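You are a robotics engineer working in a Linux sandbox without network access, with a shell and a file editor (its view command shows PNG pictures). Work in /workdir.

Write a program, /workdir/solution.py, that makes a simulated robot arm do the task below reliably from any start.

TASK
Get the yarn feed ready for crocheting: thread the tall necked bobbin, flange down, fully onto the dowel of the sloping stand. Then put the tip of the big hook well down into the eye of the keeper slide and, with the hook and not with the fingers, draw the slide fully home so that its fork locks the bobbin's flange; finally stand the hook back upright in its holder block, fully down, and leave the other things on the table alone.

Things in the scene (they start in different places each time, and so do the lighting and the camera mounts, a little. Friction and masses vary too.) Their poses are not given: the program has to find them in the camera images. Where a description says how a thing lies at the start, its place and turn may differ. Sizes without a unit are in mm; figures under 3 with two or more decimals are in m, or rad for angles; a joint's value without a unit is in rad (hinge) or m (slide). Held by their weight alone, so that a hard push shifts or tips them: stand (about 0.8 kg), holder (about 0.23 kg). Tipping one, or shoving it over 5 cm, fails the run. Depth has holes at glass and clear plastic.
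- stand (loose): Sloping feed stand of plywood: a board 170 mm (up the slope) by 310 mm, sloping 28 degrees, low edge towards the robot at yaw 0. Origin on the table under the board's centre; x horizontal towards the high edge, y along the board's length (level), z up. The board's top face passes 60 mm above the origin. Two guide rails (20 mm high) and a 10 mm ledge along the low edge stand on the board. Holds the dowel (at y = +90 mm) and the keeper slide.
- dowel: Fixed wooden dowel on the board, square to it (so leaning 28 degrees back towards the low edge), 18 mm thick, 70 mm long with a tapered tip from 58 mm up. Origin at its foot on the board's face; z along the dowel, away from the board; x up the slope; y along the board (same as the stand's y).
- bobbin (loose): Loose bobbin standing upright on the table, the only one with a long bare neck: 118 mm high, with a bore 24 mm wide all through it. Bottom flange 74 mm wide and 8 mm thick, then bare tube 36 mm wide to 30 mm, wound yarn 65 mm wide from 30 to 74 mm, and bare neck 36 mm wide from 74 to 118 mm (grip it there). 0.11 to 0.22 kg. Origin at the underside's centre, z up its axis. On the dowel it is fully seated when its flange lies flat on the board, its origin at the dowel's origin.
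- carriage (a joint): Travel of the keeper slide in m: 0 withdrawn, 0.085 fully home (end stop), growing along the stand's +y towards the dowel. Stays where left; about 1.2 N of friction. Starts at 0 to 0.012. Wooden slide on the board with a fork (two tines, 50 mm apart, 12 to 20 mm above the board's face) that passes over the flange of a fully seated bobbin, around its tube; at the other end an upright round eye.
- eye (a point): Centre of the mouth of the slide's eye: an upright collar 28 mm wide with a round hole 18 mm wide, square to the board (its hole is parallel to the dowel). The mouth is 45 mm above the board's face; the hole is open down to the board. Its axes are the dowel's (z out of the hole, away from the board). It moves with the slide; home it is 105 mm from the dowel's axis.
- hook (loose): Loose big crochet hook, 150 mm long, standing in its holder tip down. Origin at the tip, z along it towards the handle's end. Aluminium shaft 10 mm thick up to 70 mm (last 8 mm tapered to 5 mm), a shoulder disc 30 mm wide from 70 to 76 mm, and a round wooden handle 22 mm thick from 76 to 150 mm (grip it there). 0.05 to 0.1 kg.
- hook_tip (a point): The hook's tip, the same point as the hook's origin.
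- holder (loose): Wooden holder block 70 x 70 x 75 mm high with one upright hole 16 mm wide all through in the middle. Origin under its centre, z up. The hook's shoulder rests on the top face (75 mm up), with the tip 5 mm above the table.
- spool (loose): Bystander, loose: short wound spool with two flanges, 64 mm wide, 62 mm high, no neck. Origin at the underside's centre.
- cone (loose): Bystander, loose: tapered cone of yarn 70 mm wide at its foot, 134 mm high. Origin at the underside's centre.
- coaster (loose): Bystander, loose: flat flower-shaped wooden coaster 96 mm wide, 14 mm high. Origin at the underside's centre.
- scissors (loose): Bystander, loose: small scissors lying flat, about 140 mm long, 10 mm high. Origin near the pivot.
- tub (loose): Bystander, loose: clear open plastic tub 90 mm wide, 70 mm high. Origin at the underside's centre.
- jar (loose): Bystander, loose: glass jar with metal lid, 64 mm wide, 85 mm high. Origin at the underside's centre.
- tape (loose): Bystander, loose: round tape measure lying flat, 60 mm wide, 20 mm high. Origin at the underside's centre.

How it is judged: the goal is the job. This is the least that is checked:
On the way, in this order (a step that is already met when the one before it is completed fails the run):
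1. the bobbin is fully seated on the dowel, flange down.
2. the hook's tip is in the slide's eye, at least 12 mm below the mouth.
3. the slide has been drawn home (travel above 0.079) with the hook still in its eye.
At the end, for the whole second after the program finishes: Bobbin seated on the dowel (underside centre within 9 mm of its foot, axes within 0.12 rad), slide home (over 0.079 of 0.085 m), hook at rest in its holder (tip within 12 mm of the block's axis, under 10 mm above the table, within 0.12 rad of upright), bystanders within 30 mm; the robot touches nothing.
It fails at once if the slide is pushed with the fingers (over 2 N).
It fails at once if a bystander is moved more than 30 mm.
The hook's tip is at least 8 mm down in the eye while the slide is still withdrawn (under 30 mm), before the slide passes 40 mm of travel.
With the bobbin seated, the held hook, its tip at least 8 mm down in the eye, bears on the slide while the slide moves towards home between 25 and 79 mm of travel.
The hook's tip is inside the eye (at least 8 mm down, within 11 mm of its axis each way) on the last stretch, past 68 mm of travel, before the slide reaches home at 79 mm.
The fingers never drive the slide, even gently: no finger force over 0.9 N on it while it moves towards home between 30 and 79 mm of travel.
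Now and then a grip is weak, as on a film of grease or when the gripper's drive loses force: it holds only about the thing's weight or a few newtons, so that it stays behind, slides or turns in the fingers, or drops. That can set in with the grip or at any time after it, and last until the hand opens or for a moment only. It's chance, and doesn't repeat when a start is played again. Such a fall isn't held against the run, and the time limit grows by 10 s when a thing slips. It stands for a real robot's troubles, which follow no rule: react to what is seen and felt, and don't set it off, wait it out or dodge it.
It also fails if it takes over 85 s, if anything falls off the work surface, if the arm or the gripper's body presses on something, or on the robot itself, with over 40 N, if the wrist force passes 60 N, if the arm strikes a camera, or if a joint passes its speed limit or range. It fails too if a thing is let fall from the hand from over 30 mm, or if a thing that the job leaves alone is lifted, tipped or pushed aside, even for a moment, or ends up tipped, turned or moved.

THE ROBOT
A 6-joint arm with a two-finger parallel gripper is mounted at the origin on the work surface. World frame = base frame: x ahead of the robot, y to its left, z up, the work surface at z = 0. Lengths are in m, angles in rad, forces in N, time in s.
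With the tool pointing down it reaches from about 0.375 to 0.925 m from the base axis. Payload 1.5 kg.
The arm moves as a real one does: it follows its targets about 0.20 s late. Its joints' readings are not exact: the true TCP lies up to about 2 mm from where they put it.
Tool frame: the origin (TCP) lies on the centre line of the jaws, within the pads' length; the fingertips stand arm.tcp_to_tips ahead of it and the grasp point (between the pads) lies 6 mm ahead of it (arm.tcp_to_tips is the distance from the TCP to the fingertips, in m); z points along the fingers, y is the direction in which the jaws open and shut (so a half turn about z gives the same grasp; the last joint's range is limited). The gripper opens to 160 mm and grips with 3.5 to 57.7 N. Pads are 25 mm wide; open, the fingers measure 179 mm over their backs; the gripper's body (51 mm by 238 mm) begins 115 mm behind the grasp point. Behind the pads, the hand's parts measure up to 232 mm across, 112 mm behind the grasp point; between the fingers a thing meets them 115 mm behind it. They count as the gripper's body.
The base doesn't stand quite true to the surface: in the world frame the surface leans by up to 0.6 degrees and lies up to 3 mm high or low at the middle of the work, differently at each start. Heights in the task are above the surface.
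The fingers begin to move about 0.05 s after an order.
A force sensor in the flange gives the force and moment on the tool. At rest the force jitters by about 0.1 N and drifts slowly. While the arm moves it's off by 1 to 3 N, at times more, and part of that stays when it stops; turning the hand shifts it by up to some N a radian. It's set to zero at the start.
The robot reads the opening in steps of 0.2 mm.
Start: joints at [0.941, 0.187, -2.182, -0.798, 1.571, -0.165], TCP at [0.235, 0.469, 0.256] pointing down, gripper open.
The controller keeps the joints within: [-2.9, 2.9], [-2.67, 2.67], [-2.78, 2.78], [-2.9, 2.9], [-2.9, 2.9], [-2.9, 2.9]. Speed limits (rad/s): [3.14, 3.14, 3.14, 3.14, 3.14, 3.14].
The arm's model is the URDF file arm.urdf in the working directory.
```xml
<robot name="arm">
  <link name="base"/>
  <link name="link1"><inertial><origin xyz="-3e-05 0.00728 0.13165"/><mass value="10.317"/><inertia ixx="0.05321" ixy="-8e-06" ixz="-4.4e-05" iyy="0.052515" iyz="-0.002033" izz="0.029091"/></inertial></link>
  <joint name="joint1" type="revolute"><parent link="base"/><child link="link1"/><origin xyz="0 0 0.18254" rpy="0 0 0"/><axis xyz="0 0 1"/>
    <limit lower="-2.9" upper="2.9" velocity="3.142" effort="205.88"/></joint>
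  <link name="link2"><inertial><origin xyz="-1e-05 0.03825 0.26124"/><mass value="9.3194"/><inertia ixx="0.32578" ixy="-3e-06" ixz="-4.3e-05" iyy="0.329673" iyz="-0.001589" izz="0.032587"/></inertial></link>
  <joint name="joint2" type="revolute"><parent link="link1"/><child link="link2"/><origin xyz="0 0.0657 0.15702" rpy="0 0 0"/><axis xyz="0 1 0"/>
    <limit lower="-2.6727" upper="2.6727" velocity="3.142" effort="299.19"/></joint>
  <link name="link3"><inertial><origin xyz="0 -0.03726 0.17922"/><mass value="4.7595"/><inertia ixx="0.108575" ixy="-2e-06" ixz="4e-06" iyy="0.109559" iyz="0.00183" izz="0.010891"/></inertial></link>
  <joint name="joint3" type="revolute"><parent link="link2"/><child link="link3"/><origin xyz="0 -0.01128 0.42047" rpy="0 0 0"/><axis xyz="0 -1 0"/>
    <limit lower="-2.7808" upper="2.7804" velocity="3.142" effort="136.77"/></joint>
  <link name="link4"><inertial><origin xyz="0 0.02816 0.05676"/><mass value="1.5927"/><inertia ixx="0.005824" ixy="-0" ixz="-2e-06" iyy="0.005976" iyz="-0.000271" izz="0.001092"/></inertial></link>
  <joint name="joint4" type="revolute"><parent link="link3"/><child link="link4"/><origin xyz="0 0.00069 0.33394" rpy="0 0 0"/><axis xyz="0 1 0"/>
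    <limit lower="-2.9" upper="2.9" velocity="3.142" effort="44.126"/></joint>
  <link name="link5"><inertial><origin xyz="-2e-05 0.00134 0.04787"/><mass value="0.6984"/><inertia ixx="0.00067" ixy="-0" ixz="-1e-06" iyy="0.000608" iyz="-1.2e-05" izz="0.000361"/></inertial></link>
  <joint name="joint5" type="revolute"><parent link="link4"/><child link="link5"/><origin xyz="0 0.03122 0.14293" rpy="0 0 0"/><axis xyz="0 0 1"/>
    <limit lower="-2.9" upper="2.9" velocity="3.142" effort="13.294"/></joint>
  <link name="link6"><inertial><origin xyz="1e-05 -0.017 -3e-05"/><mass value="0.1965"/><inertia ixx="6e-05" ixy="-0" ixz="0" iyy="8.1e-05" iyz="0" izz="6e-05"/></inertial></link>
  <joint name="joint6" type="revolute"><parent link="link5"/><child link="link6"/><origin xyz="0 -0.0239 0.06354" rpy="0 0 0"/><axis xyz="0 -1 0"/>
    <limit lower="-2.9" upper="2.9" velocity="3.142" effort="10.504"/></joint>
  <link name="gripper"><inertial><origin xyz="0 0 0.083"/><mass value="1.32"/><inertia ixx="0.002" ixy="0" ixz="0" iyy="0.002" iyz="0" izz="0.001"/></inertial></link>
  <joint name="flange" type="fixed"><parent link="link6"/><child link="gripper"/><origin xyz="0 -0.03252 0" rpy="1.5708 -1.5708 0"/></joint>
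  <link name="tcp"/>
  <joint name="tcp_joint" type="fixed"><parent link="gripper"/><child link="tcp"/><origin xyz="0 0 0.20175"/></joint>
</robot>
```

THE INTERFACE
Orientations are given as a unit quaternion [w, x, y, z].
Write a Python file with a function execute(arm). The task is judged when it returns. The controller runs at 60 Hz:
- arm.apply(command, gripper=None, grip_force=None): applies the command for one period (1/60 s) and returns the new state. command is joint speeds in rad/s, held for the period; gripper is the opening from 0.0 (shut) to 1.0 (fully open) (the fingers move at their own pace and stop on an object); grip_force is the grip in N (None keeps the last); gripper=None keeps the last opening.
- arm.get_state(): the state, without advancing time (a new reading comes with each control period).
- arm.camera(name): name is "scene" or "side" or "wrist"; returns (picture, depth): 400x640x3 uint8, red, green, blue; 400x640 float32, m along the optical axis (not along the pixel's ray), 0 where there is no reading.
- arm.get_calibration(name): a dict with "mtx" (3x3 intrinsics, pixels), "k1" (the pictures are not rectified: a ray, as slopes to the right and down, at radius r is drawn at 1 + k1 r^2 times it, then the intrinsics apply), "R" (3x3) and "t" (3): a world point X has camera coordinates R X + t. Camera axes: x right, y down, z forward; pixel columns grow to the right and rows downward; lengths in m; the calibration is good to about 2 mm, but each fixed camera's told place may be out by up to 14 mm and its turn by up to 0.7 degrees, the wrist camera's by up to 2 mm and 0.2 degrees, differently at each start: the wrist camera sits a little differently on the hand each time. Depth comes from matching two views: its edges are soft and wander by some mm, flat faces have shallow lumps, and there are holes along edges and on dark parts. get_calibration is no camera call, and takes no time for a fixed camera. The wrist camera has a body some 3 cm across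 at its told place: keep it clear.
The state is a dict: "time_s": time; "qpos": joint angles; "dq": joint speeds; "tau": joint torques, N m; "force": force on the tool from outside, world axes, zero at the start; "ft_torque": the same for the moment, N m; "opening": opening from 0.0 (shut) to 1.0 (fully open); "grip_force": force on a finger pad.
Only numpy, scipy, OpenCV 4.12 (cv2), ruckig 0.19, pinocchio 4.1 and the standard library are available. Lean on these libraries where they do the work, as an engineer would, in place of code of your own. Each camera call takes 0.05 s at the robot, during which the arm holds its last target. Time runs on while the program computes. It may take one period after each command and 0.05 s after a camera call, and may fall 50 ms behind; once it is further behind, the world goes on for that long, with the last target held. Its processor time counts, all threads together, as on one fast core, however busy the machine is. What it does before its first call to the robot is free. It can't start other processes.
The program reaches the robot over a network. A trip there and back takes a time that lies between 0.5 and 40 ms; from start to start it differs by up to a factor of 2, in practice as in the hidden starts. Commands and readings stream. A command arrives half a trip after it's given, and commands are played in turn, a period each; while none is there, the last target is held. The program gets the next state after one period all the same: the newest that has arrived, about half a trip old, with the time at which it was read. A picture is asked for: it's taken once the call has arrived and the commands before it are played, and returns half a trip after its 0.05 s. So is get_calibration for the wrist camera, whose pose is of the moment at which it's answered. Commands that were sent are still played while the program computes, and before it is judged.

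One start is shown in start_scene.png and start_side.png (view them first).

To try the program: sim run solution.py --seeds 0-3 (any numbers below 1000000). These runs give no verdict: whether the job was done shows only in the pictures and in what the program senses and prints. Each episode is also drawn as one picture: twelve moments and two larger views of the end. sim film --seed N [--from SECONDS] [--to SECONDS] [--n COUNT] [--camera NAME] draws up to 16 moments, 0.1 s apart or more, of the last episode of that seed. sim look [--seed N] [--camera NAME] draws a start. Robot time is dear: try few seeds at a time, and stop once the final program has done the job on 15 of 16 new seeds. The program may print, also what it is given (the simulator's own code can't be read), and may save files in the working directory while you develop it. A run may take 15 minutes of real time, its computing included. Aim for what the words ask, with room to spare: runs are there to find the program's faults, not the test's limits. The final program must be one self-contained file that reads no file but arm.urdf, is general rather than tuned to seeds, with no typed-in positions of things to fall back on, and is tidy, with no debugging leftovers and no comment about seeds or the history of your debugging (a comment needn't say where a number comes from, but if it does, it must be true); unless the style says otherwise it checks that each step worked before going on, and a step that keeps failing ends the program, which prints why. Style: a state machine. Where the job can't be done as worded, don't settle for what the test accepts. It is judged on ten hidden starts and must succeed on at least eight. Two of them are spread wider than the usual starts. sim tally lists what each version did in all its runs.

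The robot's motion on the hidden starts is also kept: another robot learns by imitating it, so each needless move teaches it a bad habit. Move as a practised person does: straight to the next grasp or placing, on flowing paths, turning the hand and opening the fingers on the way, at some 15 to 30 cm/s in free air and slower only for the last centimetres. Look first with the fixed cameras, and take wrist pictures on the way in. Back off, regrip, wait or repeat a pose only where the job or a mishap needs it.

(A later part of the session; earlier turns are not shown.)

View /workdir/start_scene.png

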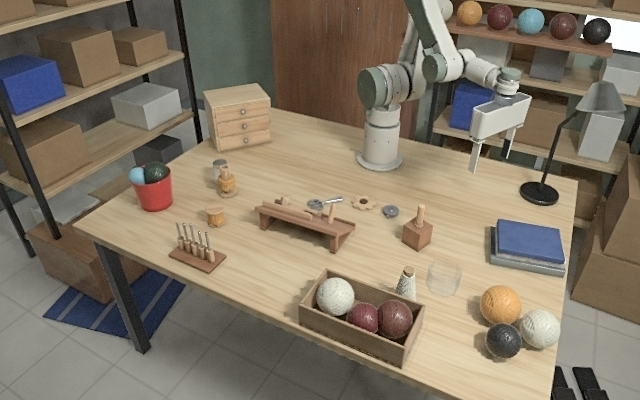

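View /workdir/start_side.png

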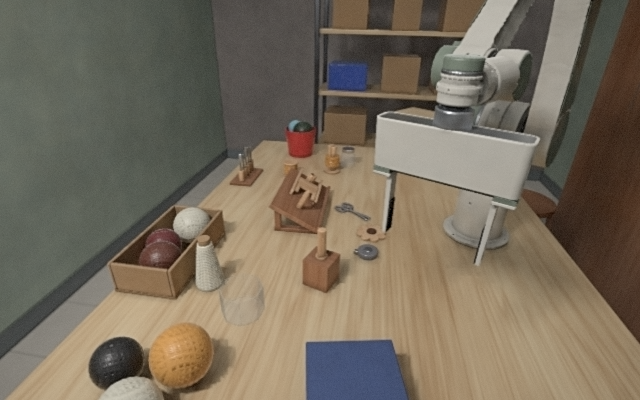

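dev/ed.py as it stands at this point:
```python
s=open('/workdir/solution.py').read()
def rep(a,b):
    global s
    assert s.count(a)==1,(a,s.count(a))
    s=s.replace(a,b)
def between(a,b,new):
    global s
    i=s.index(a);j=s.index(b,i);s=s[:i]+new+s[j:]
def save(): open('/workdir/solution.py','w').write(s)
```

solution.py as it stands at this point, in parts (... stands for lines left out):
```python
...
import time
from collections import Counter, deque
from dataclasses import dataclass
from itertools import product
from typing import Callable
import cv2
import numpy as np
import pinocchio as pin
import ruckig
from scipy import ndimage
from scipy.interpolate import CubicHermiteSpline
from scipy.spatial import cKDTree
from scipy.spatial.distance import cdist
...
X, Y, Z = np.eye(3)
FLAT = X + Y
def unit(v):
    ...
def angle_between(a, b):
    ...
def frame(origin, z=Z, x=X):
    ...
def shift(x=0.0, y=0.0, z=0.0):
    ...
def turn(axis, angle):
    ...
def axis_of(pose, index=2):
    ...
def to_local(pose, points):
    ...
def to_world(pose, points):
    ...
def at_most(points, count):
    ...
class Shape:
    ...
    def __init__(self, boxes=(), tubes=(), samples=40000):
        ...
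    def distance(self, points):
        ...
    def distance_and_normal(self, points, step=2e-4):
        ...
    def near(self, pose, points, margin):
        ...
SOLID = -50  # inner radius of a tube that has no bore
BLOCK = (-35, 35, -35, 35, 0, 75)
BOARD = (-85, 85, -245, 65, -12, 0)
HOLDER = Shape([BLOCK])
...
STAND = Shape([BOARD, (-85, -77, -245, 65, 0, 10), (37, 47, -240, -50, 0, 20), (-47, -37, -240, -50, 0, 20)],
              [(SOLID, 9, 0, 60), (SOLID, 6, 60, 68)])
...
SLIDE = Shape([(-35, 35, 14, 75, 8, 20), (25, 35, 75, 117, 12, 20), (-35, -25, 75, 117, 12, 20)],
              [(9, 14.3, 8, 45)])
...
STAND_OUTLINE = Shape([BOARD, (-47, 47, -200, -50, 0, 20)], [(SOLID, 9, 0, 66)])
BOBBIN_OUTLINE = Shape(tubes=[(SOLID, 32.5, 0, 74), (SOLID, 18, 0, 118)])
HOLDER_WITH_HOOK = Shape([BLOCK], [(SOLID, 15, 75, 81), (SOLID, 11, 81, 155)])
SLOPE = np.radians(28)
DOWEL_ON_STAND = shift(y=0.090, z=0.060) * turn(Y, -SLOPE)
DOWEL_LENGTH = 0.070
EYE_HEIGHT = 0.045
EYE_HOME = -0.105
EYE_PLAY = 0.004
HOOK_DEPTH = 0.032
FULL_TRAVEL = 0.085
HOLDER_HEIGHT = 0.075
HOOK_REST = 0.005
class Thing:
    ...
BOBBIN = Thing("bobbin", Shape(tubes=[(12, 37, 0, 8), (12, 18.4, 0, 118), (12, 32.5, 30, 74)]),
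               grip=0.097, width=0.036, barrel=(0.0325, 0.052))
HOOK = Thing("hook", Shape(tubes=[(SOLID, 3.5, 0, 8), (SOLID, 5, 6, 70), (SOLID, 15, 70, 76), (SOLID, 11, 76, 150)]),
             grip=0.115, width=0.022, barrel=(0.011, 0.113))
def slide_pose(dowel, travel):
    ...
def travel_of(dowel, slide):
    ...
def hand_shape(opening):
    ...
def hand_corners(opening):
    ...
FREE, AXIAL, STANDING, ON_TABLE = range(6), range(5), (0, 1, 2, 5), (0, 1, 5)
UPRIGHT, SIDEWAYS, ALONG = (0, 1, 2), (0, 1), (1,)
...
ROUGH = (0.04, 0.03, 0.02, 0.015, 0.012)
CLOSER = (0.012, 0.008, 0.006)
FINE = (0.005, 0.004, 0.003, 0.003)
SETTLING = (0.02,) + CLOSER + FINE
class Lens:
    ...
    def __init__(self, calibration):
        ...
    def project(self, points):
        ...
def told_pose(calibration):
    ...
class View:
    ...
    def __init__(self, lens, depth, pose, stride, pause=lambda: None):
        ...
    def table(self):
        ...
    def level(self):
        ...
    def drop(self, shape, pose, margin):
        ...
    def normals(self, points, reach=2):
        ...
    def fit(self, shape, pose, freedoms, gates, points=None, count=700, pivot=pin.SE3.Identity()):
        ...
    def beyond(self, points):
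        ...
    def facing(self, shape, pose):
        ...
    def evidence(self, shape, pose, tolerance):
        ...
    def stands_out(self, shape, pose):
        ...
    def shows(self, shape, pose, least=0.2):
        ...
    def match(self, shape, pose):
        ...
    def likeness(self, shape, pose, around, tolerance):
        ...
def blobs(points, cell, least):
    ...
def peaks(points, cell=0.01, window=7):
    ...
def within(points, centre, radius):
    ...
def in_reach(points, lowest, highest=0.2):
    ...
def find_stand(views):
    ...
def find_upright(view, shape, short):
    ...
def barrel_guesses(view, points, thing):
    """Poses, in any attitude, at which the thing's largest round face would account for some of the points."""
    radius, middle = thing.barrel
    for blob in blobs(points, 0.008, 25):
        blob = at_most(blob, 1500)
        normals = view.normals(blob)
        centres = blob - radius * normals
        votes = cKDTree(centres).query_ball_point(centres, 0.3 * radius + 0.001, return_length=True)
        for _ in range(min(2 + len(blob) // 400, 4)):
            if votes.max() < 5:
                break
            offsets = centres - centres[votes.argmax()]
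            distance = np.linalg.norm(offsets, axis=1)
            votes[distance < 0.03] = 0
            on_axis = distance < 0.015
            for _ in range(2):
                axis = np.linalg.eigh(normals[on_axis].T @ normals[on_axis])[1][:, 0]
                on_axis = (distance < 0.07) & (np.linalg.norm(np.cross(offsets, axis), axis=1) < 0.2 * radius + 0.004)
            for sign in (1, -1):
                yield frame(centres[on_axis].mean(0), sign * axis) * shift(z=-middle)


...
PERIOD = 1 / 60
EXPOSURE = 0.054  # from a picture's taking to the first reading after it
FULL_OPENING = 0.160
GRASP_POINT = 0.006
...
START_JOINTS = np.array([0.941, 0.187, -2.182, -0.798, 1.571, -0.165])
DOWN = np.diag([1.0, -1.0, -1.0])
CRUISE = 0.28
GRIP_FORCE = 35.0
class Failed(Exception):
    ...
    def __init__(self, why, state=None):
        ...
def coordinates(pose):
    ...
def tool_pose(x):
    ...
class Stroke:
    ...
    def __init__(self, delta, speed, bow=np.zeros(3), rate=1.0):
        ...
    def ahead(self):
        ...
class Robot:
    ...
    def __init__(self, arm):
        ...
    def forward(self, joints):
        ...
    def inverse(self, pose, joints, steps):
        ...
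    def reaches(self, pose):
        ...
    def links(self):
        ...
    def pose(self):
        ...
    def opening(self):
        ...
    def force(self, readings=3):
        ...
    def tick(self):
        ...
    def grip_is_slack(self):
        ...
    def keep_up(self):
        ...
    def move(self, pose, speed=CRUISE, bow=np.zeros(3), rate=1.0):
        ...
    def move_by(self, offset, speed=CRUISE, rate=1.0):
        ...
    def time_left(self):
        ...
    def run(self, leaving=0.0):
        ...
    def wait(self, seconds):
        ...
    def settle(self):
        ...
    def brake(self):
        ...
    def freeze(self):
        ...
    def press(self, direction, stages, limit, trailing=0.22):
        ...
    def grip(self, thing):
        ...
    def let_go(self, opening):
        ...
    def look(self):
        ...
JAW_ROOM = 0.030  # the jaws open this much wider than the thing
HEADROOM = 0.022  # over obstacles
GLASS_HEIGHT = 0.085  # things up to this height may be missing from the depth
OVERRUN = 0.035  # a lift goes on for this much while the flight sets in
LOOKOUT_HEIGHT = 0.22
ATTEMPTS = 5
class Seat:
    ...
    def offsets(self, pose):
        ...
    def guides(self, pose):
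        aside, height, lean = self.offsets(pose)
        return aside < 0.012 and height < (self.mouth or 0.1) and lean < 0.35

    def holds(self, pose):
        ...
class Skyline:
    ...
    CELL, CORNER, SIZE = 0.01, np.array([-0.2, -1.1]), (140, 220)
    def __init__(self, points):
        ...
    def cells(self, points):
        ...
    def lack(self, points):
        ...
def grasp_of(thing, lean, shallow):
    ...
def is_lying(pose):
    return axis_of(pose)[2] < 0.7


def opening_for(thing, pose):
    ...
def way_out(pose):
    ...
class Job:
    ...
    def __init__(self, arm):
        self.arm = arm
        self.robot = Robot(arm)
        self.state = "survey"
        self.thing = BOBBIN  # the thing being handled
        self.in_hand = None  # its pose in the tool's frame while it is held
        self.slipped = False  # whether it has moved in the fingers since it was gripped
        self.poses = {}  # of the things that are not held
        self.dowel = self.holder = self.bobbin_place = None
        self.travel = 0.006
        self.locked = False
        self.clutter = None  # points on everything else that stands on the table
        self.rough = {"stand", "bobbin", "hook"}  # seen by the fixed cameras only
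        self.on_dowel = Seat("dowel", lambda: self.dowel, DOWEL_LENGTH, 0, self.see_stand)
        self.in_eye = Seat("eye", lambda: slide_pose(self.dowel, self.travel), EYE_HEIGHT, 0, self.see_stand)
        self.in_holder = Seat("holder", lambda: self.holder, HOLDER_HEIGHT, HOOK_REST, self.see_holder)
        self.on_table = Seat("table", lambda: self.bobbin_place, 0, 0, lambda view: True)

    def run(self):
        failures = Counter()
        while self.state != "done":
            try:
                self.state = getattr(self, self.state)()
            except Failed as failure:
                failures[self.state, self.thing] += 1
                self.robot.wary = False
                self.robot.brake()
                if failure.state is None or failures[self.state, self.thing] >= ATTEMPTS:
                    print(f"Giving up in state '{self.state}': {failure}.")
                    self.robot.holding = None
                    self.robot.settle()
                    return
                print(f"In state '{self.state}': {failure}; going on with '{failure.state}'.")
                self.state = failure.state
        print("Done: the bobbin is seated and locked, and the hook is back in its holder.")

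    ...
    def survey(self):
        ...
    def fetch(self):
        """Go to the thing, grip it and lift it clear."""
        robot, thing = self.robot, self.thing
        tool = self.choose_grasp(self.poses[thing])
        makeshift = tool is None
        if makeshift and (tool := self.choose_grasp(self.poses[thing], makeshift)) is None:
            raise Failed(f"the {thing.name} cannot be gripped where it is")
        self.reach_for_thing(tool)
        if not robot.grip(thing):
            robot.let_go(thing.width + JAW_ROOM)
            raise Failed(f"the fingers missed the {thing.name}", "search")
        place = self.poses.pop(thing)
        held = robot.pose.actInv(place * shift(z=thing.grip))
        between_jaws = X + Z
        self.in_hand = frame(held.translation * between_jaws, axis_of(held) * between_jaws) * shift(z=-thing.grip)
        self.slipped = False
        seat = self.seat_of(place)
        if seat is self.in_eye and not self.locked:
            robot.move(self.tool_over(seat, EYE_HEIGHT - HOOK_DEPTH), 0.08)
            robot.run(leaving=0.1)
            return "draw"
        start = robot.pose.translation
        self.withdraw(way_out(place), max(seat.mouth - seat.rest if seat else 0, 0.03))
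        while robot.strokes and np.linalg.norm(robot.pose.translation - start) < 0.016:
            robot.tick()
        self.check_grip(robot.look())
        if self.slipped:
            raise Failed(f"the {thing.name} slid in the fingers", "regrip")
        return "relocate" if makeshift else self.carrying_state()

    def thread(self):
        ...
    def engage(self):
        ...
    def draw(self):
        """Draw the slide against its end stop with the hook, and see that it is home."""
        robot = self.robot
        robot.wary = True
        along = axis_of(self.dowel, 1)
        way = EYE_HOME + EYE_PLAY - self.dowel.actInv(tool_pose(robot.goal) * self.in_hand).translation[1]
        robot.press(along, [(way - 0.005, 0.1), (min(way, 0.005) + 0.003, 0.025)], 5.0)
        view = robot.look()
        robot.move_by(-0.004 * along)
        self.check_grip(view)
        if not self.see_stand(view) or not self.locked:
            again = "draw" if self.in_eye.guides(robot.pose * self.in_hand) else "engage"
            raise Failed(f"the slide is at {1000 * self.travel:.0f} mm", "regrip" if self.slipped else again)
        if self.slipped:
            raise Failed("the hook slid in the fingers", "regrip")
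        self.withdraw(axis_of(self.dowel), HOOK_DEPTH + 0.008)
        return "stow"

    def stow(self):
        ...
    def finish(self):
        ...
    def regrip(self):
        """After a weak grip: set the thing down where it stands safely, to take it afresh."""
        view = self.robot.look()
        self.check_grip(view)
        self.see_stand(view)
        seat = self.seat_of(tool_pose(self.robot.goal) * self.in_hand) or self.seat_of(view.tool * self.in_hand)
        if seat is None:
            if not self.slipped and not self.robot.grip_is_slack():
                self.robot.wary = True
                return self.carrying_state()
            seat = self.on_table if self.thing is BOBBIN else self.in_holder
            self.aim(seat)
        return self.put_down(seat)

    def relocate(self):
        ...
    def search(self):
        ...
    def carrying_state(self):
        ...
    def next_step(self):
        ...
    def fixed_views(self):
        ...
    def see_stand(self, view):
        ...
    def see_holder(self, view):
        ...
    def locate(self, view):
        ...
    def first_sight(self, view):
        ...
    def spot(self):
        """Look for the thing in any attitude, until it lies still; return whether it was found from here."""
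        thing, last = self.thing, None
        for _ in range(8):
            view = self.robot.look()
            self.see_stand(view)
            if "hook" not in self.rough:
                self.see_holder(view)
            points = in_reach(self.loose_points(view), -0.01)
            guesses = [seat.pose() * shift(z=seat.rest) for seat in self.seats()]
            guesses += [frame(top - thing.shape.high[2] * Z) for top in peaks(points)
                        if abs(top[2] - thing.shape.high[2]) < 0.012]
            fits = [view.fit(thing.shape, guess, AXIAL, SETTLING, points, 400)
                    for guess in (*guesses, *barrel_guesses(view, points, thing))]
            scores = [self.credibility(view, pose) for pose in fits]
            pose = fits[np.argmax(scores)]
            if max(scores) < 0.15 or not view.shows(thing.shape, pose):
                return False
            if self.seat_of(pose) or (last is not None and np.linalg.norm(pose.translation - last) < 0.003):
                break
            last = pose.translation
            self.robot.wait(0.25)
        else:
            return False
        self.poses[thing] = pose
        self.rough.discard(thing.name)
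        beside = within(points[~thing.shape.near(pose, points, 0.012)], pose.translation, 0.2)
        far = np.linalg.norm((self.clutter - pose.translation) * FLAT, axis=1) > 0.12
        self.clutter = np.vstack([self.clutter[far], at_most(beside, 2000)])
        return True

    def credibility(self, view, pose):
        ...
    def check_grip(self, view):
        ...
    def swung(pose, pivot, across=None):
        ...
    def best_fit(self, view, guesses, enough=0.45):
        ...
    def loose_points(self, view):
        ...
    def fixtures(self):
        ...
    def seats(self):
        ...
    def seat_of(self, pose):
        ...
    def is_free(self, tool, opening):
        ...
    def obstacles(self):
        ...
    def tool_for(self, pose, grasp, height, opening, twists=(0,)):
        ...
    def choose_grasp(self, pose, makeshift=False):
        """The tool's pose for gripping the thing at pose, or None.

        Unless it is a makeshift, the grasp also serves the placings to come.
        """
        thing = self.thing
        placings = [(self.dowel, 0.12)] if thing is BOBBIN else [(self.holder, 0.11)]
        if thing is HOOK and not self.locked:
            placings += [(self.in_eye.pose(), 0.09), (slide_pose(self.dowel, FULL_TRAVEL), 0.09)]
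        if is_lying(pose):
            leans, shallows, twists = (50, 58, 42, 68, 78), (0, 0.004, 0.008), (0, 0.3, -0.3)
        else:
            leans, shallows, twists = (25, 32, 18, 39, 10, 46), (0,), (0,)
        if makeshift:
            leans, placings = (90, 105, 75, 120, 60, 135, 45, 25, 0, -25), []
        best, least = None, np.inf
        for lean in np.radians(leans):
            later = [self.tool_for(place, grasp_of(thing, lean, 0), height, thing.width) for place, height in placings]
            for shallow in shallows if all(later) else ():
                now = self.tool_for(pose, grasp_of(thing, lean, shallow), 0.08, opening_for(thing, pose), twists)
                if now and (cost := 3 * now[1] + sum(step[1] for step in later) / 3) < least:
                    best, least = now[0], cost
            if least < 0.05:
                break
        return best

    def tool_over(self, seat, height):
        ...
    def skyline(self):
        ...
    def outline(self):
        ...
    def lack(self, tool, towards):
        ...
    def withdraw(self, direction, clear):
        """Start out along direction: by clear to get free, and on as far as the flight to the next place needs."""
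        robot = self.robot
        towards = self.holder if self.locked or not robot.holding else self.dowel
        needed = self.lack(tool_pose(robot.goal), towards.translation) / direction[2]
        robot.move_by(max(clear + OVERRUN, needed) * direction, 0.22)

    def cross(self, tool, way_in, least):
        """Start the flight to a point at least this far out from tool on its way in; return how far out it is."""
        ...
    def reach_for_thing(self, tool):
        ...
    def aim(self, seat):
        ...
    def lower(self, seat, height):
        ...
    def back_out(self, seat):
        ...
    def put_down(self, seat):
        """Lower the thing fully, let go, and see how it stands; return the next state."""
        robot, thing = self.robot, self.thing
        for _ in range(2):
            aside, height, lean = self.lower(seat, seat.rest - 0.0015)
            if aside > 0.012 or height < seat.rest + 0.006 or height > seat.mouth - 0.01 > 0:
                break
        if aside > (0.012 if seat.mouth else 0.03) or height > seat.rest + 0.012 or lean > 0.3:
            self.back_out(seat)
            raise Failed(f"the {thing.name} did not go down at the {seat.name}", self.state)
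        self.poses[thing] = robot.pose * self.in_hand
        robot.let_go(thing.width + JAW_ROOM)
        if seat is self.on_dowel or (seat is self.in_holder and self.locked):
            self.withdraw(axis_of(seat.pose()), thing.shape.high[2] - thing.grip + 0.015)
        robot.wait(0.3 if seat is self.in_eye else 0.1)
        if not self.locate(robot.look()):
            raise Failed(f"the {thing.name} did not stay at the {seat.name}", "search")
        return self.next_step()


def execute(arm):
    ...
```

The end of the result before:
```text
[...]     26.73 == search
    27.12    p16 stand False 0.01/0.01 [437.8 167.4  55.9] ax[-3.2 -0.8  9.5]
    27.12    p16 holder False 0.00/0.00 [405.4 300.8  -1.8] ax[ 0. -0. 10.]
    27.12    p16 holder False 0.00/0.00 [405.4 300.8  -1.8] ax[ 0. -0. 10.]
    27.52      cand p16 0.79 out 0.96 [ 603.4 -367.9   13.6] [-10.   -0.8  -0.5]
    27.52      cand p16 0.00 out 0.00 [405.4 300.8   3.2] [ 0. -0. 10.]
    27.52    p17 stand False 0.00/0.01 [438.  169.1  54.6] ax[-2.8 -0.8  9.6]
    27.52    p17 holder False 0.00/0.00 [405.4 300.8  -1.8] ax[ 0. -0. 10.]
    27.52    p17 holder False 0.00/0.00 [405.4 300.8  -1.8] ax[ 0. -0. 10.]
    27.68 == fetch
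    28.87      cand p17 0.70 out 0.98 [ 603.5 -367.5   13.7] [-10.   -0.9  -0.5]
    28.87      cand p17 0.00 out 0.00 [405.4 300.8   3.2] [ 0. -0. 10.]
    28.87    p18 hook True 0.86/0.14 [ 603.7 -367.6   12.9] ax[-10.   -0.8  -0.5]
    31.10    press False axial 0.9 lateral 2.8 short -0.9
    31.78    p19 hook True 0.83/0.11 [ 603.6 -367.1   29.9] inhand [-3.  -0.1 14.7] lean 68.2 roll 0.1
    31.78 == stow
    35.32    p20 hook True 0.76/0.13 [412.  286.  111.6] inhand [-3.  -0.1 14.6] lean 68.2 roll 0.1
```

```bash
cd /workdir; python3 - <<'E'
import sys;sys.path.insert(0,'dev')
from ed import *
rep("return axis_of(pose)[2] < 0.7","return axis_of(pose)[2] < 0.6")
rep("(25, 32, 18, 39, 10, 46), (0,)","(25, 32, 18, 39, 10, 46, 54, 62), (0,)")
rep("return aside < 0.012 and height < (self.mouth or 0.1) and lean < 0.35","return aside < 0.014 and height < (self.mouth or 0.1) and lean < 0.4")
between("        if seat is self.in_eye and not self.locked:","        start = robot.pose.translation\n        self.withdraw",'''        way = way_out(place)
        if seat is self.in_eye and not makeshift:
            robot.move(self.tool_over(seat, EYE_HEIGHT - HOOK_DEPTH), 0.08)  # a hook left in the eye leans downhill
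            robot.run(leaving=0.1)
            if not self.locked:
                return "draw"
            way = axis_of(self.dowel)
''')
rep("self.withdraw(way_out(place), max(","self.withdraw(way, max(")
between('''        view = self.robot.look()
        self.check_grip(view)
        self.see_stand(view)''',"        if seat is None:",'''        robot = self.robot
        if self.seat_of(robot.pose * self.in_hand) or self.seat_of(robot.pose * self.in_hand, self.slide_anywhere):
            robot.settle()
        view = robot.look()
        self.check_grip(view)
        self.see_stand(view)
        seat = self.seat_of(view.tool * self.in_hand)
''')
rep('''        if self.seat_of(robot.pose * self.in_hand) or self.seat_of(robot.pose * self.in_hand, self.slide_anywhere):
            robot.settle()
''','''        if self.last_state == "draw" or self.seat_of(robot.pose * self.in_hand):
            robot.settle()
''')
rep('''            if not self.slipped and not self.robot.grip_is_slack():
                self.robot.wary = True''','''            if not self.slipped and not robot.grip_is_slack():
                robot.wary = True''')
rep('''        self.state = "survey"
''','''        self.state = "survey"
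        self.last_state = None  # the state that failed last
''')
rep("                self.state = failure.state","                self.last_state, self.state = self.state, failure.state")
between("        for _ in range(2):\n            aside","        self.poses[thing] = robot.pose * self.in_hand",'''        aside, height, lean = seat.offsets(robot.pose * self.in_hand)
        if height > seat.rest + 0.003:
            aside, height, lean = self.lower(seat, seat.rest - 0.0015)
        if height > seat.rest + 0.006 and seat.guides(robot.pose * self.in_hand):  # it slid up in the fingers
            aside, height, lean = self.lower(seat, seat.rest - 0.0015)
        if aside > (0.014 if seat.mouth else 0.04) or height > seat.rest + 0.012 or lean > 0.4:
            self.back_out(seat)
            raise Failed(f"the {thing.name} did not go down at the {seat.name}", self.state)
''')
save()
E
sed -n '/^# -* moving/,$p' solution.py
```

```text
# ---------------------------------------------------------------- moving

PERIOD = 1 / 60
EXPOSURE = 0.054  # from a picture's taking to the first reading after it
FULL_OPENING = 0.160
GRASP_POINT = 0.006
# The controller's first target; the joints rest up to half a degree off it.
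START_JOINTS = np.array([0.941, 0.187, -2.182, -0.798, 1.571, -0.165])
DOWN = np.diag([1.0, -1.0, -1.0])
CRUISE = 0.28
GRIP_FORCE = 35.0


class Failed(Exception):
    """A step did not work; state is where to carry on, or None if there is no way on."""

    def __init__(self, why, state=None):
        super().__init__(why)
        self.state = state


def coordinates(pose):
    """A tool pose as x, y, z, roll, pitch, yaw, with the yaw within half a turn of the arm's bearing."""
    roll, pitch, yaw = pin.rpy.matrixToRpy(pose.rotation @ DOWN)
    bearing = np.arctan2(pose.translation[1], pose.translation[0])
    return np.r_[pose.translation, roll, pitch, bearing + (yaw - bearing + np.pi) % (2 * np.pi) - np.pi]


def tool_pose(x):
    return pin.SE3(pin.rpy.rpyToMatrix(*x[3:]) @ DOWN, x[:3].copy())


class Stroke:
    """One rest-to-rest displacement of the tool.  Strokes add up, so overlapping ones flow into each other."""

    def __init__(self, delta, speed, bow=np.zeros(3), rate=1.0):
        self.delta, self.bow, self.time = delta, np.r_[bow, 0, 0, 0], 0.0
        self.length = max(np.hypot(np.linalg.norm(delta[:3]), 2.3 * np.linalg.norm(bow)),
                          0.22 * np.linalg.norm(delta[3:]), 1e-6)
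        limits = ruckig.InputParameter(1)
        limits.target_position = [self.length]
        limits.max_velocity, limits.max_acceleration, limits.max_jerk = [speed], [0.9 * rate ** 2], [6.0 * rate ** 3]
        self.profile = ruckig.Trajectory(1)
        ruckig.Ruckig(1).calculate(limits, self.profile)
        self.duration = self.profile.duration

    def ahead(self):
        """The part of the displacement that is still to come."""
        done = self.profile.at_time(min(self.time, self.duration))[0][0] / self.length
        return (1 - done) * (self.delta - 4 * done * self.bow)


class Robot:
    """The arm as a tool that follows strokes, with its gripper, force sensor and wrist camera."""

    def __init__(self, arm):
        self.model = pin.buildModelFromUrdf("arm.urdf")
        self.data = self.model.createData()
        self.tcp = self.model.getFrameId("tcp")
        self.arm = arm
        self.state = arm.get_state()
        joints = np.array(self.state["qpos"])
        self.joints = START_JOINTS.copy() if abs(joints - START_JOINTS).max() < 0.02 else joints
        self.goal = coordinates(self.forward(self.joints))
        self.target, self.velocity = self.goal.copy(), np.zeros(6)
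        self.strokes = []
        self.forces = deque([np.zeros(3)] * 12, 12)
        self.pad_forces = deque([0.0] * 4, 4)
        self.jaws = FULL_OPENING
        self.holding = None  # the thing in the fingers
        self.wary = False  # whether a loss of gripping force interrupts the move
        self.deadline = 0.0  # processor time by which the next command is due
        calibration = arm.get_calibration("wrist")
        self.lens = Lens(calibration)
        self.mount = self.forward(joints).actInv(told_pose(calibration))

    def forward(self, joints):
        pin.framesForwardKinematics(self.model, self.data, joints)
        return self.data.oMf[self.tcp].copy()

    def inverse(self, pose, joints, steps):
        for _ in range(steps):
            error = pin.log6(self.forward(joints).actInv(pose)).vector
            jacobian = pin.computeFrameJacobian(self.model, self.data, joints, self.tcp)
            step = np.linalg.solve(jacobian.T @ jacobian + 1e-5 * np.eye(6), jacobian.T @ error)
            joints = joints + step / max(1, abs(step).max() / 0.5)
        return joints

    def reaches(self, pose):
        """Whether the pose is had with room to the joints' limits, to singular poses and to the arm's own base."""
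        x = coordinates(pose)
        bearing = np.arctan2(x[1], x[0])
        joints = self.inverse(pose, np.array([bearing, 0.4, -1.8, -0.6, 1.57, bearing - x[5]]), 10)
        error = np.linalg.norm(pin.log6(self.forward(joints).actInv(pose)).vector)
        wrist = self.data.oMi[4].translation
        clear = wrist[0] * np.cos(joints[0]) + wrist[1] * np.sin(joints[0]) > 0.16 and wrist[2] > 0.2
        return (error < 1e-3 and clear and -2.68 < joints[2] < -0.45 and abs(joints[4] - 1.57) < 1.1
                and abs(joints[3:]).max() < 2.8)

    def links(self):
        """The joints' places and the TCP, from the base outwards."""
        tcp = self.pose.translation
        return np.array([joint.translation for joint in self.data.oMi] + [tcp])

    @property
    def pose(self):
        return self.forward(np.array(self.state["qpos"]))

    @property
    def opening(self):
        return self.state["opening"] * FULL_OPENING

    def force(self, readings=3):
        return np.mean(list(self.forces)[-readings:], 0)

    def tick(self):
        """One control period: follow the strokes, and notice if the grip fails."""
        for pace in (1, 0.7, 0.4, 0.15):
            for stroke in self.strokes:
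                stroke.time += pace * PERIOD
            target = self.goal - sum(stroke.ahead() for stroke in self.strokes)
            speeds = (self.inverse(tool_pose(target), self.joints, 2) - self.joints) / PERIOD
            if abs(speeds).max() < 2.0:
                break
            for stroke in self.strokes:
                stroke.time -= pace * PERIOD
        speeds /= max(1, abs(speeds).max() / 2.0)
        self.strokes = [stroke for stroke in self.strokes if stroke.time < stroke.duration]
        self.target, self.velocity = target, (target - self.target) / PERIOD
        self.joints = self.joints + speeds * PERIOD
        self.state = self.arm.apply(speeds, self.jaws / FULL_OPENING, GRIP_FORCE)
        self.deadline = time.process_time() + 0.009
        self.forces.append(np.array(self.state["force"]))
        self.pad_forces.append(self.state["grip_force"])
        if self.holding and self.opening < self.holding.width - 0.008:
            thing, self.holding = self.holding, None
            raise Failed(f"the {thing.name} slipped out of the fingers", "search")
        if self.holding and self.wary and self.grip_is_slack():
            raise Failed(f"the grip on the {self.holding.name} lost its force", "regrip")

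    def grip_is_slack(self):
        return max(self.pad_forces) < 0.4 * GRIP_FORCE

    def keep_up(self):
        """Give the next command if it is due; called between pieces of a long computation."""
        if time.process_time() > self.deadline:
            self.tick()

    def move(self, pose, speed=CRUISE, bow=np.zeros(3), rate=1.0):
        """Start a stroke from the present goal to pose, on top of the strokes that are running."""
        goal = coordinates(pose)
        self.strokes.append(Stroke(goal - self.goal, speed, bow, rate))
        self.goal = goal

    def move_by(self, offset, speed=CRUISE, rate=1.0):
        self.move(shift(*offset) * tool_pose(self.goal), speed, rate=rate)

    def time_left(self):
        return max((stroke.duration - stroke.time for stroke in self.strokes), default=0.0)

    def run(self, leaving=0.0):
        """Follow the strokes until they have this much time left."""
        while self.time_left() > leaving:
            self.tick()

    def wait(self, seconds):
        for _ in range(round(seconds / PERIOD)):
            self.tick()

    def settle(self):
        """Finish the strokes and let the arm catch up."""
        self.run()
        for _ in range(24):
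            if np.linalg.norm(self.pose.translation - self.goal[:3]) < 0.0012:
                break
            self.tick()

    def brake(self):
        """Abandon the strokes and come smoothly to rest."""
        stroke = Stroke(self.velocity * 0.25, CRUISE)
        stroke.time = stroke.duration / 2
        self.strokes, self.goal = [stroke], self.target + stroke.ahead()

    def freeze(self):
        """Stop where the arm is, not where its target has run ahead to."""
        self.strokes, self.goal = [], self.target.copy()
        self.move(self.pose, rate=4)

    def press(self, direction, stages, limit, trailing=0.22):
        """Move along direction in stages of (distance, speed); stop and return True on meeting limit newtons.

        The watch goes on for trailing seconds after the last stroke, while the arm catches up.
        """
        rest = self.force(12)
        stages = deque(stage for stage in stages if stage[0] > 0)
        overlap = np.inf
        while trailing > 0:
            if stages and self.time_left() < overlap:
                distance, speed = stages.popleft()
                self.move_by(distance * direction, speed)
                overlap = 0.2
            elif not self.strokes:
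                trailing -= PERIOD
            self.tick()
            if (rest - self.force()) @ direction > limit:
                self.freeze()
                return True
        return False

    def grip(self, thing):
        """Close on the thing; return whether the fingers stopped on something of its width."""
        self.jaws = 0.0
        openings = deque(maxlen=4)
        for _ in range(60):
            self.tick()
            openings.append(self.opening)
            if len(openings) == 4 and np.ptp(openings) < 0.0005 and self.opening < thing.width + 0.012:
                break
        if abs(self.opening - thing.width) < 0.006:
            self.holding, self.wary = thing, True
        return self.holding is not None

    def let_go(self, opening):
        self.holding, self.jaws = None, opening
        start = self.opening
        for _ in range(30):
            self.tick()
            if self.opening > min(start + 0.012, opening - 0.002):
                break

    def look(self):
        """A wrist picture without the hand itself; view.tool is the tool's pose when it was taken."""
        before = self.state
        depth = self.arm.camera("wrist")[1]
        after = self.arm.get_state()
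        times = [before["time_s"], max(after["time_s"], before["time_s"] + 1e-3)]
        path = CubicHermiteSpline(times, [before["qpos"], after["qpos"]], [before["dq"], after["dq"]])
        tool = self.forward(path(times[1] - EXPOSURE))
        self.deadline = time.process_time() + 0.035
        view = View(self.lens, depth, tool * self.mount, 2, self.keep_up)
        view.tool, view.ground = tool, view.table()
        view.points = view.points[to_local(view.ground, view.points)[:, 2] > 0.004]
        view.drop(hand_shape(before["opening"] * FULL_OPENING), tool, 0.004)
        return view


# ---------------------------------------------------------------- the job

JAW_ROOM = 0.030  # the jaws open this much wider than the thing
HEADROOM = 0.022  # over obstacles
GLASS_HEIGHT = 0.085  # things up to this height may be missing from the depth
OVERRUN = 0.035  # a lift goes on for this much while the flight sets in
LOOKOUT_HEIGHT = 0.22
ATTEMPTS = 5


@dataclass(frozen=True)
class Seat:
    """A place into which a thing is lowered along the z axis of pose()."""
    name: str
    pose: Callable
    mouth: float  # height at which the thing enters
    rest: float  # its height when fully down
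    see: Callable  # updates pose() from a view; returns False if the view contradicts it

    def offsets(self, pose):
        """How far a thing at pose is off the seat's axis, how high it is, and by what angle it leans."""
        relative = self.pose().actInv(pose)
        x, y, z = relative.translation
        return np.hypot(x, y), z, angle_between(axis_of(relative), Z)

    def guides(self, pose):
        aside, height, lean = self.offsets(pose)
        return aside < 0.014 and height < (self.mouth or 0.1) and lean < 0.4

    def holds(self, pose):
        aside, height, lean = self.offsets(pose)
        return aside < 0.008 and height < self.rest + 0.0035 and lean < 0.09


class Skyline:
    """The heights of the obstacles, widened by 3 cm, as a map."""
    CELL, CORNER, SIZE = 0.01, np.array([-0.2, -1.1]), (140, 220)

    def __init__(self, points):
        heights = np.full(self.SIZE, GLASS_HEIGHT)
        np.maximum.at(heights, self.cells(points), points[:, 2])
        self.heights = cv2.dilate(heights, cv2.getStructuringElement(cv2.MORPH_ELLIPSE, (7, 7))) + HEADROOM

    def cells(self, points):
        return tuple(((points[:, :2] - self.CORNER) / self.CELL).astype(int).clip(0, np.subtract(self.SIZE, 1)).T)

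    def lack(self, points):
        """How far the points have to rise to clear the obstacles."""
        return (self.heights[self.cells(points)] - points[:, 2]).max()


def grasp_of(thing, lean, shallow):
    """The thing's pose in the tool's frame.

    Its axis leans by lean from the fingers towards the camera, and passes shallow below the grasp point.
    """
    return shift(z=GRASP_POINT) * turn(X, np.pi) * turn(Y, -lean) * shift(x=-shallow, z=-thing.grip)


def is_lying(pose):
    return axis_of(pose)[2] < 0.6


def opening_for(thing, pose):
    return thing.width + (0.6 if is_lying(pose) else 1) * JAW_ROOM


def way_out(pose):
    """The direction from which a thing at pose is approached and in which it is lifted."""
    return Z if is_lying(pose) else axis_of(pose)


class Job:
    """The state machine.  Each state is a method that returns the name of the next one, or raises Failed.

    survey - fetch (bobbin) - thread - fetch (hook) - engage - draw - stow - finish;
    a weak grip leads to regrip and a lost thing to search, and both lead back to fetch;
    relocate helps with a fallen thing that lies awkwardly.
    """

    def __init__(self, arm):
        self.arm = arm
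        self.robot = Robot(arm)
        self.state = "survey"
        self.last_state = None  # the state that failed last
        self.thing = BOBBIN  # the thing being handled
        self.in_hand = None  # its pose in the tool's frame while it is held
        self.slipped = False  # whether it has moved in the fingers since it was gripped
        self.poses = {}  # of the things that are not held
        self.dowel = self.holder = self.bobbin_place = None
        self.travel = 0.006
        self.locked = False
        self.clutter = None  # points on everything else that stands on the table
        self.rough = {"stand", "bobbin", "hook"}  # seen by the fixed cameras only
        self.on_dowel = Seat("dowel", lambda: self.dowel, DOWEL_LENGTH, 0, self.see_stand)
        self.in_eye = Seat("eye", lambda: slide_pose(self.dowel, self.travel), EYE_HEIGHT, 0, self.see_stand)
        self.in_holder = Seat("holder", lambda: self.holder, HOLDER_HEIGHT, HOOK_REST, self.see_holder)
        self.on_table = Seat("table", lambda: self.bobbin_place, 0, 0, lambda view: True)

    def run(self):
        failures = Counter()
        while self.state != "done":
            try:
                self.state = getattr(self, self.state)()
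< truncated lines 351-655 >
...lf.poses[thing] = pose
        self.rough.discard(thing.name)
        beside = within(points[~thing.shape.near(pose, points, 0.012)], pose.translation, 0.2)
        far = np.linalg.norm((self.clutter - pose.translation) * FLAT, axis=1) > 0.12
        self.clutter = np.vstack([self.clutter[far], at_most(beside, 2000)])
        return True

    def credibility(self, view, pose):
        """How likely it is that the lost thing is at pose, rather than the edge of something else."""
        shape = self.thing.shape
        if to_local(view.ground, to_world(pose, shape.skin))[:, 2].min() < -0.006:
            return 0.0
        crowded = shape.near(pose, self.clutter[self.clutter[:, 2] > 0.025], 0.03).sum() > 8
        return max(view.match(shape, pose), 0) * (view.stands_out(shape, pose) - 0.4 * crowded)

    def check_grip(self, view):
        """Measure where the thing is in the hand, note a slip, and return the angle by which it has turned."""
        thing = self.thing
        expected = view.tool * self.in_hand
        pose = self.best_fit(view, self.swung(expected, thing.grip, axis_of(view.tool, 1)))
        if pose is None:
            self.slipped = True
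            return 0.0
        self.in_hand = view.tool.actInv(pose)
        view.drop(thing.shape, pose, 0.006)
        turned = angle_between(axis_of(expected), axis_of(pose))
        self.slipped |= turned > 0.07 or abs(expected.actInv(pose).translation[2]) > 0.004
        return turned

    @staticmethod
    def swung(pose, pivot, across=None):
        """The pose, then poses to which the thing may have slid, or swung about a point on its axis."""
        yield pose
        pose = frame((pose * shift(z=pivot)).translation, axis_of(pose), Z if across is None else np.cross(across, axis_of(pose)))
        angles = (0, 10, -10) if across is None else (0, 14, -14, 28, -28, 45, -45, 65, -65, 90, -90)
        for angle, slide in product(np.radians(angles), (0, -0.014, 0.014, -0.028)):
            yield pose * turn(Y, angle) * shift(z=slide - pivot)

    def best_fit(self, view, guesses, enough=0.45):
        """The thing's pose that agrees best with the view, fitted from guesses until one matches well; or None."""
        shape, points = self.thing.shape, self.loose_points(view)
        best, best_match = None, 0.0
        for guess in guesses:
            pose = view.fit(shape, guess, AXIAL, SETTLING, points, 500)
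            match = view.match(shape, pose)
            if match > best_match and view.shows(shape, pose):
                best, best_match = pose, match
            if best_match > enough:
                break
        return best

    def loose_points(self, view):
        """The view's points that are not on the fixtures."""
        points = view.points
        for shape, pose in self.fixtures():
            points = points[~shape.near(pose, points, 0.003)]
        return points

    # ------------------------------------------------------------ planning

    def fixtures(self):
        """Shapes and poses of the stand, the slide, the holder and the thing that is not being handled."""
        return ([(STAND, self.dowel), (SLIDE, self.in_eye.pose()), (HOLDER, self.holder)]
                + [(thing.shape, pose) for thing, pose in self.poses.items() if thing is not self.thing])

    def seats(self):
        return (self.on_dowel, self.on_table) if self.thing is BOBBIN else (self.in_holder, self.in_eye)

    def seat_of(self, pose):
        return next((seat for seat in self.seats() if seat.guides(pose)), None)

    def is_free(self, tool, opening):
        """Whether the hand, with the jaws this far open, keeps off the table and off everything else."""
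        corners = to_world(tool, hand_corners(opening))
        return not (to_local(self.bobbin_place, corners)[:, 2].min() < 0.003
                    or any(shape.near(pose, corners, 0.003).any() for shape, pose in self.fixtures())
                    or hand_shape(opening).near(tool, self.obstacles(), 0.004).any())

    def obstacles(self):
        return np.vstack([self.clutter] + [to_world(pose, shape.skin) for shape, pose in self.fixtures()])

    def tool_for(self, pose, grasp, height, opening, twists=(0,)):
        """The handiest tool pose with the thing, held as grasp, at pose, and how awkward it is; or None.

        The thing may be spun about its axis, and the hand twisted about the vertical; the pose has
        to be free, and within reach there and height further out.
        """
        ahead = unit(pose.translation * FLAT) + X if axis_of(pose)[2] > 0.97 else Z
        unspun = (frame(pose.translation, axis_of(pose), ahead)
                  * frame(0 * Z, Z, np.cross(Z, grasp.rotation[1])).inverse())
        spins = [0, 15, -15, 30, -30] + ([] if is_lying(pose) else [50, -50, 70, -70, 90, -90])
        for spin, twist in product(np.radians(spins), twists):
            tool = unspun * turn(Z, spin) * grasp.inverse()
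            tool.rotation = turn(Z, twist).rotation @ tool.rotation
            self.robot.keep_up()
            if (self.robot.reaches(tool) and self.robot.reaches(shift(*height * way_out(pose)) * tool)
                    and self.is_free(tool, opening)):
                return tool, abs(spin) + abs(twist)
        return None

    def choose_grasp(self, pose, makeshift=False):
        """The tool's pose for gripping the thing at pose, or None.

        Unless it is a makeshift, the grasp also serves the placings to come.
        """
        thing = self.thing
        placings = [(self.dowel, 0.12)] if thing is BOBBIN else [(self.holder, 0.11)]
        if thing is HOOK and not self.locked:
            placings += [(self.in_eye.pose(), 0.09), (slide_pose(self.dowel, FULL_TRAVEL), 0.09)]
        if is_lying(pose):
            leans, shallows, twists = (50, 58, 42, 68, 78), (0, 0.004, 0.008), (0, 0.3, -0.3)
        else:
            leans, shallows, twists = (25, 32, 18, 39, 10, 46, 54, 62), (0,), (0,)
        if makeshift:
            leans, placings = (90, 105, 75, 120, 60, 135, 45, 25, 0, -25), []
        best, least = None, np.inf
        for lean in np.radians(leans):
            later = [self.tool_for(place, grasp_of(thing, lean, 0), height, thing.width) for place, height in placings]
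            for shallow in shallows if all(later) else ():
                now = self.tool_for(pose, grasp_of(thing, lean, shallow), 0.08, opening_for(thing, pose), twists)
                if now and (cost := 3 * now[1] + sum(step[1] for step in later) / 3) < least:
                    best, least = now[0], cost
            if least < 0.05:
                break
        return best

    def tool_over(self, seat, height):
        """The tool's pose that has the held thing at this height on the seat's axis, spun as it is now."""
        spun = axis_of(tool_pose(self.robot.goal) * self.in_hand, 0)
        pose = seat.pose() * shift(z=height)
        return frame(pose.translation, axis_of(pose), spun) * self.in_hand.inverse()

    def skyline(self):
        loose = [to_world(pose, thing.shape.skin) for thing, pose in self.poses.items()]
        return Skyline(np.vstack([self.obstacles(), *loose]))

    def outline(self):
        """Points on the hand and on the thing in it, in the tool's frame."""
        points = hand_corners(self.thing.width + (0 if self.robot.holding else JAW_ROOM))
        if self.robot.holding:
            points = np.vstack([points, to_world(self.in_hand, self.thing.shape.skin[:150])])
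        return points

    def lack(self, tool, towards):
        """How far the tool has to rise to clear what lies on the first few centimetres towards a place."""
        skyline, points = self.skyline(), to_world(tool, self.outline())
        step = (towards - tool.translation) * FLAT
        step *= min(1, 0.05 / max(np.linalg.norm(step), 1e-6))
        return max(skyline.lack(points + share * step) for share in (0, 0.5, 1))

    # ------------------------------------------------------------ moves

    def withdraw(self, direction, clear):
        """Start out along direction: by clear to get free, and on as far as the flight to the next place needs."""
        robot = self.robot
        towards = self.holder if self.locked or not robot.holding else self.dowel
        needed = self.lack(tool_pose(robot.goal), towards.translation) / direction[2]
        robot.move_by(max(clear + OVERRUN, needed) * direction, 0.22)

    def cross(self, tool, way_in, least):
        """Start the flight to a point at least this far out from tool on its way in; return how far out it is."""
        robot = self.robot
        needed = self.lack(tool_pose(robot.goal), tool.translation)
        if needed > HEADROOM:
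            robot.move_by(needed * Z, 0.22)
        while np.linalg.norm(robot.goal[:3] - robot.target[:3]) > OVERRUN + 0.012:
            robot.tick()
        hover = least + max(self.lack(shift(*least * way_in) * tool, robot.goal[:3]), 0) / way_in[2]
        start, end = robot.goal, coordinates(shift(*hover * way_in) * tool)
        middle = (start[:3] + end[:3]) * FLAT / 2
        bow = unit(middle) * max(min(np.hypot(*start[:2]), np.hypot(*end[:2]), 0.45) - np.linalg.norm(middle), 0)
        skyline, outline, arch = self.skyline(), self.outline(), 0.0
        for share in np.linspace(0.12, 0.88, 20):
            swell = 4 * share * (1 - share)
            points = to_world(tool_pose(start + share * (end - start)), outline) + swell * bow
            arch = max(arch, skyline.lack(points) / swell)
        robot.move(tool_pose(end), CRUISE, bow + arch * Z)
        return hover

    def reach_for_thing(self, tool):
        """Bring the open fingers round the thing, looking at it on the way in and correcting tool."""
        robot, thing = self.robot, self.thing
        opening = opening_for(thing, self.poses[thing])
        change = tool_pose(robot.goal).actInv(tool)
        if (abs(change.translation) < (0.04, 0.007, 0.06)).all() and axis_of(change, 1)[1] > 0.98:
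            robot.jaws = opening
            robot.move(tool, 0.15)
            robot.settle()
            return
        grasp, way_in = tool.actInv(self.poses[thing]), way_out(self.poses[thing])
        leaving_a_thing = bool(robot.strokes)
        hover = self.cross(tool, way_in, 0.05)
        robot.wait(0.35 if leaving_a_thing else 0)
        robot.jaws = opening
        robot.run(leaving=0.4)
        if not self.locate(robot.look()):
            robot.settle()
            if not self.locate(robot.look()):
                raise Failed(f"the {thing.name} is not where it was expected", "search")
        pose = self.poses[thing]
        tool = frame(pose.translation, axis_of(pose), axis_of(tool * grasp, 0)) * grasp.inverse()
        robot.move(shift(*hover * way_in) * tool)
        robot.run(leaving=0.36)
        careful = 0.0 if self.seat_of(pose) else 0.035
        if robot.press(-way_in, [(hover - careful, 0.18), (careful, 0.05)], 10.0, trailing=0.13):
            if np.linalg.norm(robot.pose.translation - tool.translation) > 0.004:
                robot.move_by(0.05 * way_in, 0.15)
                robot.run()
                raise Failed(f"the hand met something on its way to the {thing.name}", "search")

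    def aim(self, seat):
        """Carry the thing to just over the seat's mouth, looking at both on the way in."""
        robot, thing = self.robot, self.thing
        placing = self.tool_for(seat.pose(), self.in_hand, seat.mouth + 0.03, thing.width)
        upright = axis_of(seat.pose())[2] > 0.97
        if placing is None:
            raise Failed(f"the {thing.name} cannot be brought to the {seat.name} as it is held",
                         "relocate" if upright else "regrip")
        hover = self.cross(placing[0], axis_of(seat.pose()), seat.mouth + 0.035)
        robot.wary = not upright
        if "stand" in self.rough and seat is self.on_dowel:
            robot.run(leaving=0.6)
            view = robot.look()
            self.check_grip(view)
            seat.see(view)
            robot.move(self.tool_over(seat, hover))
        robot.run(leaving=0.3)
        robot.move(self.tool_over(seat, seat.mouth + 0.02), 0.14)
        robot.run(leaving=0.2)
        for turns in range(3):
            view = robot.look()
            turned = self.check_grip(view) > 0.06
            if not seat.see(view):
                raise Failed(f"the {seat.name} is not to be seen", self.state)
            if not turned:
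                break
            if not upright and (turns or not robot.reaches(self.tool_over(seat, seat.rest))):
                raise Failed(f"the {thing.name} turns in the fingers", "regrip")
            robot.move(self.tool_over(seat, seat.mouth + 0.025), 0.12)
            robot.settle()
        robot.move(self.tool_over(seat, seat.mouth + 0.008), 0.1)
        robot.run(leaving=0.2)

    def lower(self, seat, height):
        """Lower the thing to a height on the seat's axis, stopping on contact; return its offsets, as seen."""
        robot = self.robot
        robot.wary = False
        start = seat.offsets(tool_pose(robot.goal) * self.in_hand)[1]
        landing = min(height + 0.007, start) if height < seat.rest else height
        entered = np.clip(seat.mouth - 0.012, landing, max(start, landing))
        robot.press(-axis_of(seat.pose()), [(start - entered, 0.045), (entered - landing, 0.1), (landing - height, 0.02)], 4.5)
        view = robot.look()
        self.check_grip(view)
        return seat.offsets(view.tool * self.in_hand)

    def back_out(self, seat):
        height = seat.offsets(tool_pose(self.robot.goal) * self.in_hand)[1]
        self.robot.move_by(max(seat.mouth + 0.03 - height, 0.01) * axis_of(seat.pose()), 0.15)
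        self.robot.run()

    def put_down(self, seat):
        """Lower the thing fully, let go, and see how it stands; return the next state."""
        robot, thing = self.robot, self.thing
        aside, height, lean = seat.offsets(robot.pose * self.in_hand)
        if height > seat.rest + 0.003:
            aside, height, lean = self.lower(seat, seat.rest - 0.0015)
        if height > seat.rest + 0.006 and seat.guides(robot.pose * self.in_hand):  # it slid up in the fingers
            aside, height, lean = self.lower(seat, seat.rest - 0.0015)
        if aside > (0.014 if seat.mouth else 0.04) or height > seat.rest + 0.012 or lean > 0.4:
            self.back_out(seat)
            raise Failed(f"the {thing.name} did not go down at the {seat.name}", self.state)
        self.poses[thing] = robot.pose * self.in_hand
        robot.let_go(thing.width + JAW_ROOM)
        if seat is self.on_dowel or (seat is self.in_holder and self.locked):
            self.withdraw(axis_of(seat.pose()), thing.shape.high[2] - thing.grip + 0.015)
        robot.wait(0.3 if seat is self.in_eye else 0.1)
        if not self.locate(robot.look()):
            raise Failed(f"the {thing.name} did not stay at the {seat.name}", "search")
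        return self.next_step()


def execute(arm):
    Job(arm).run()
```

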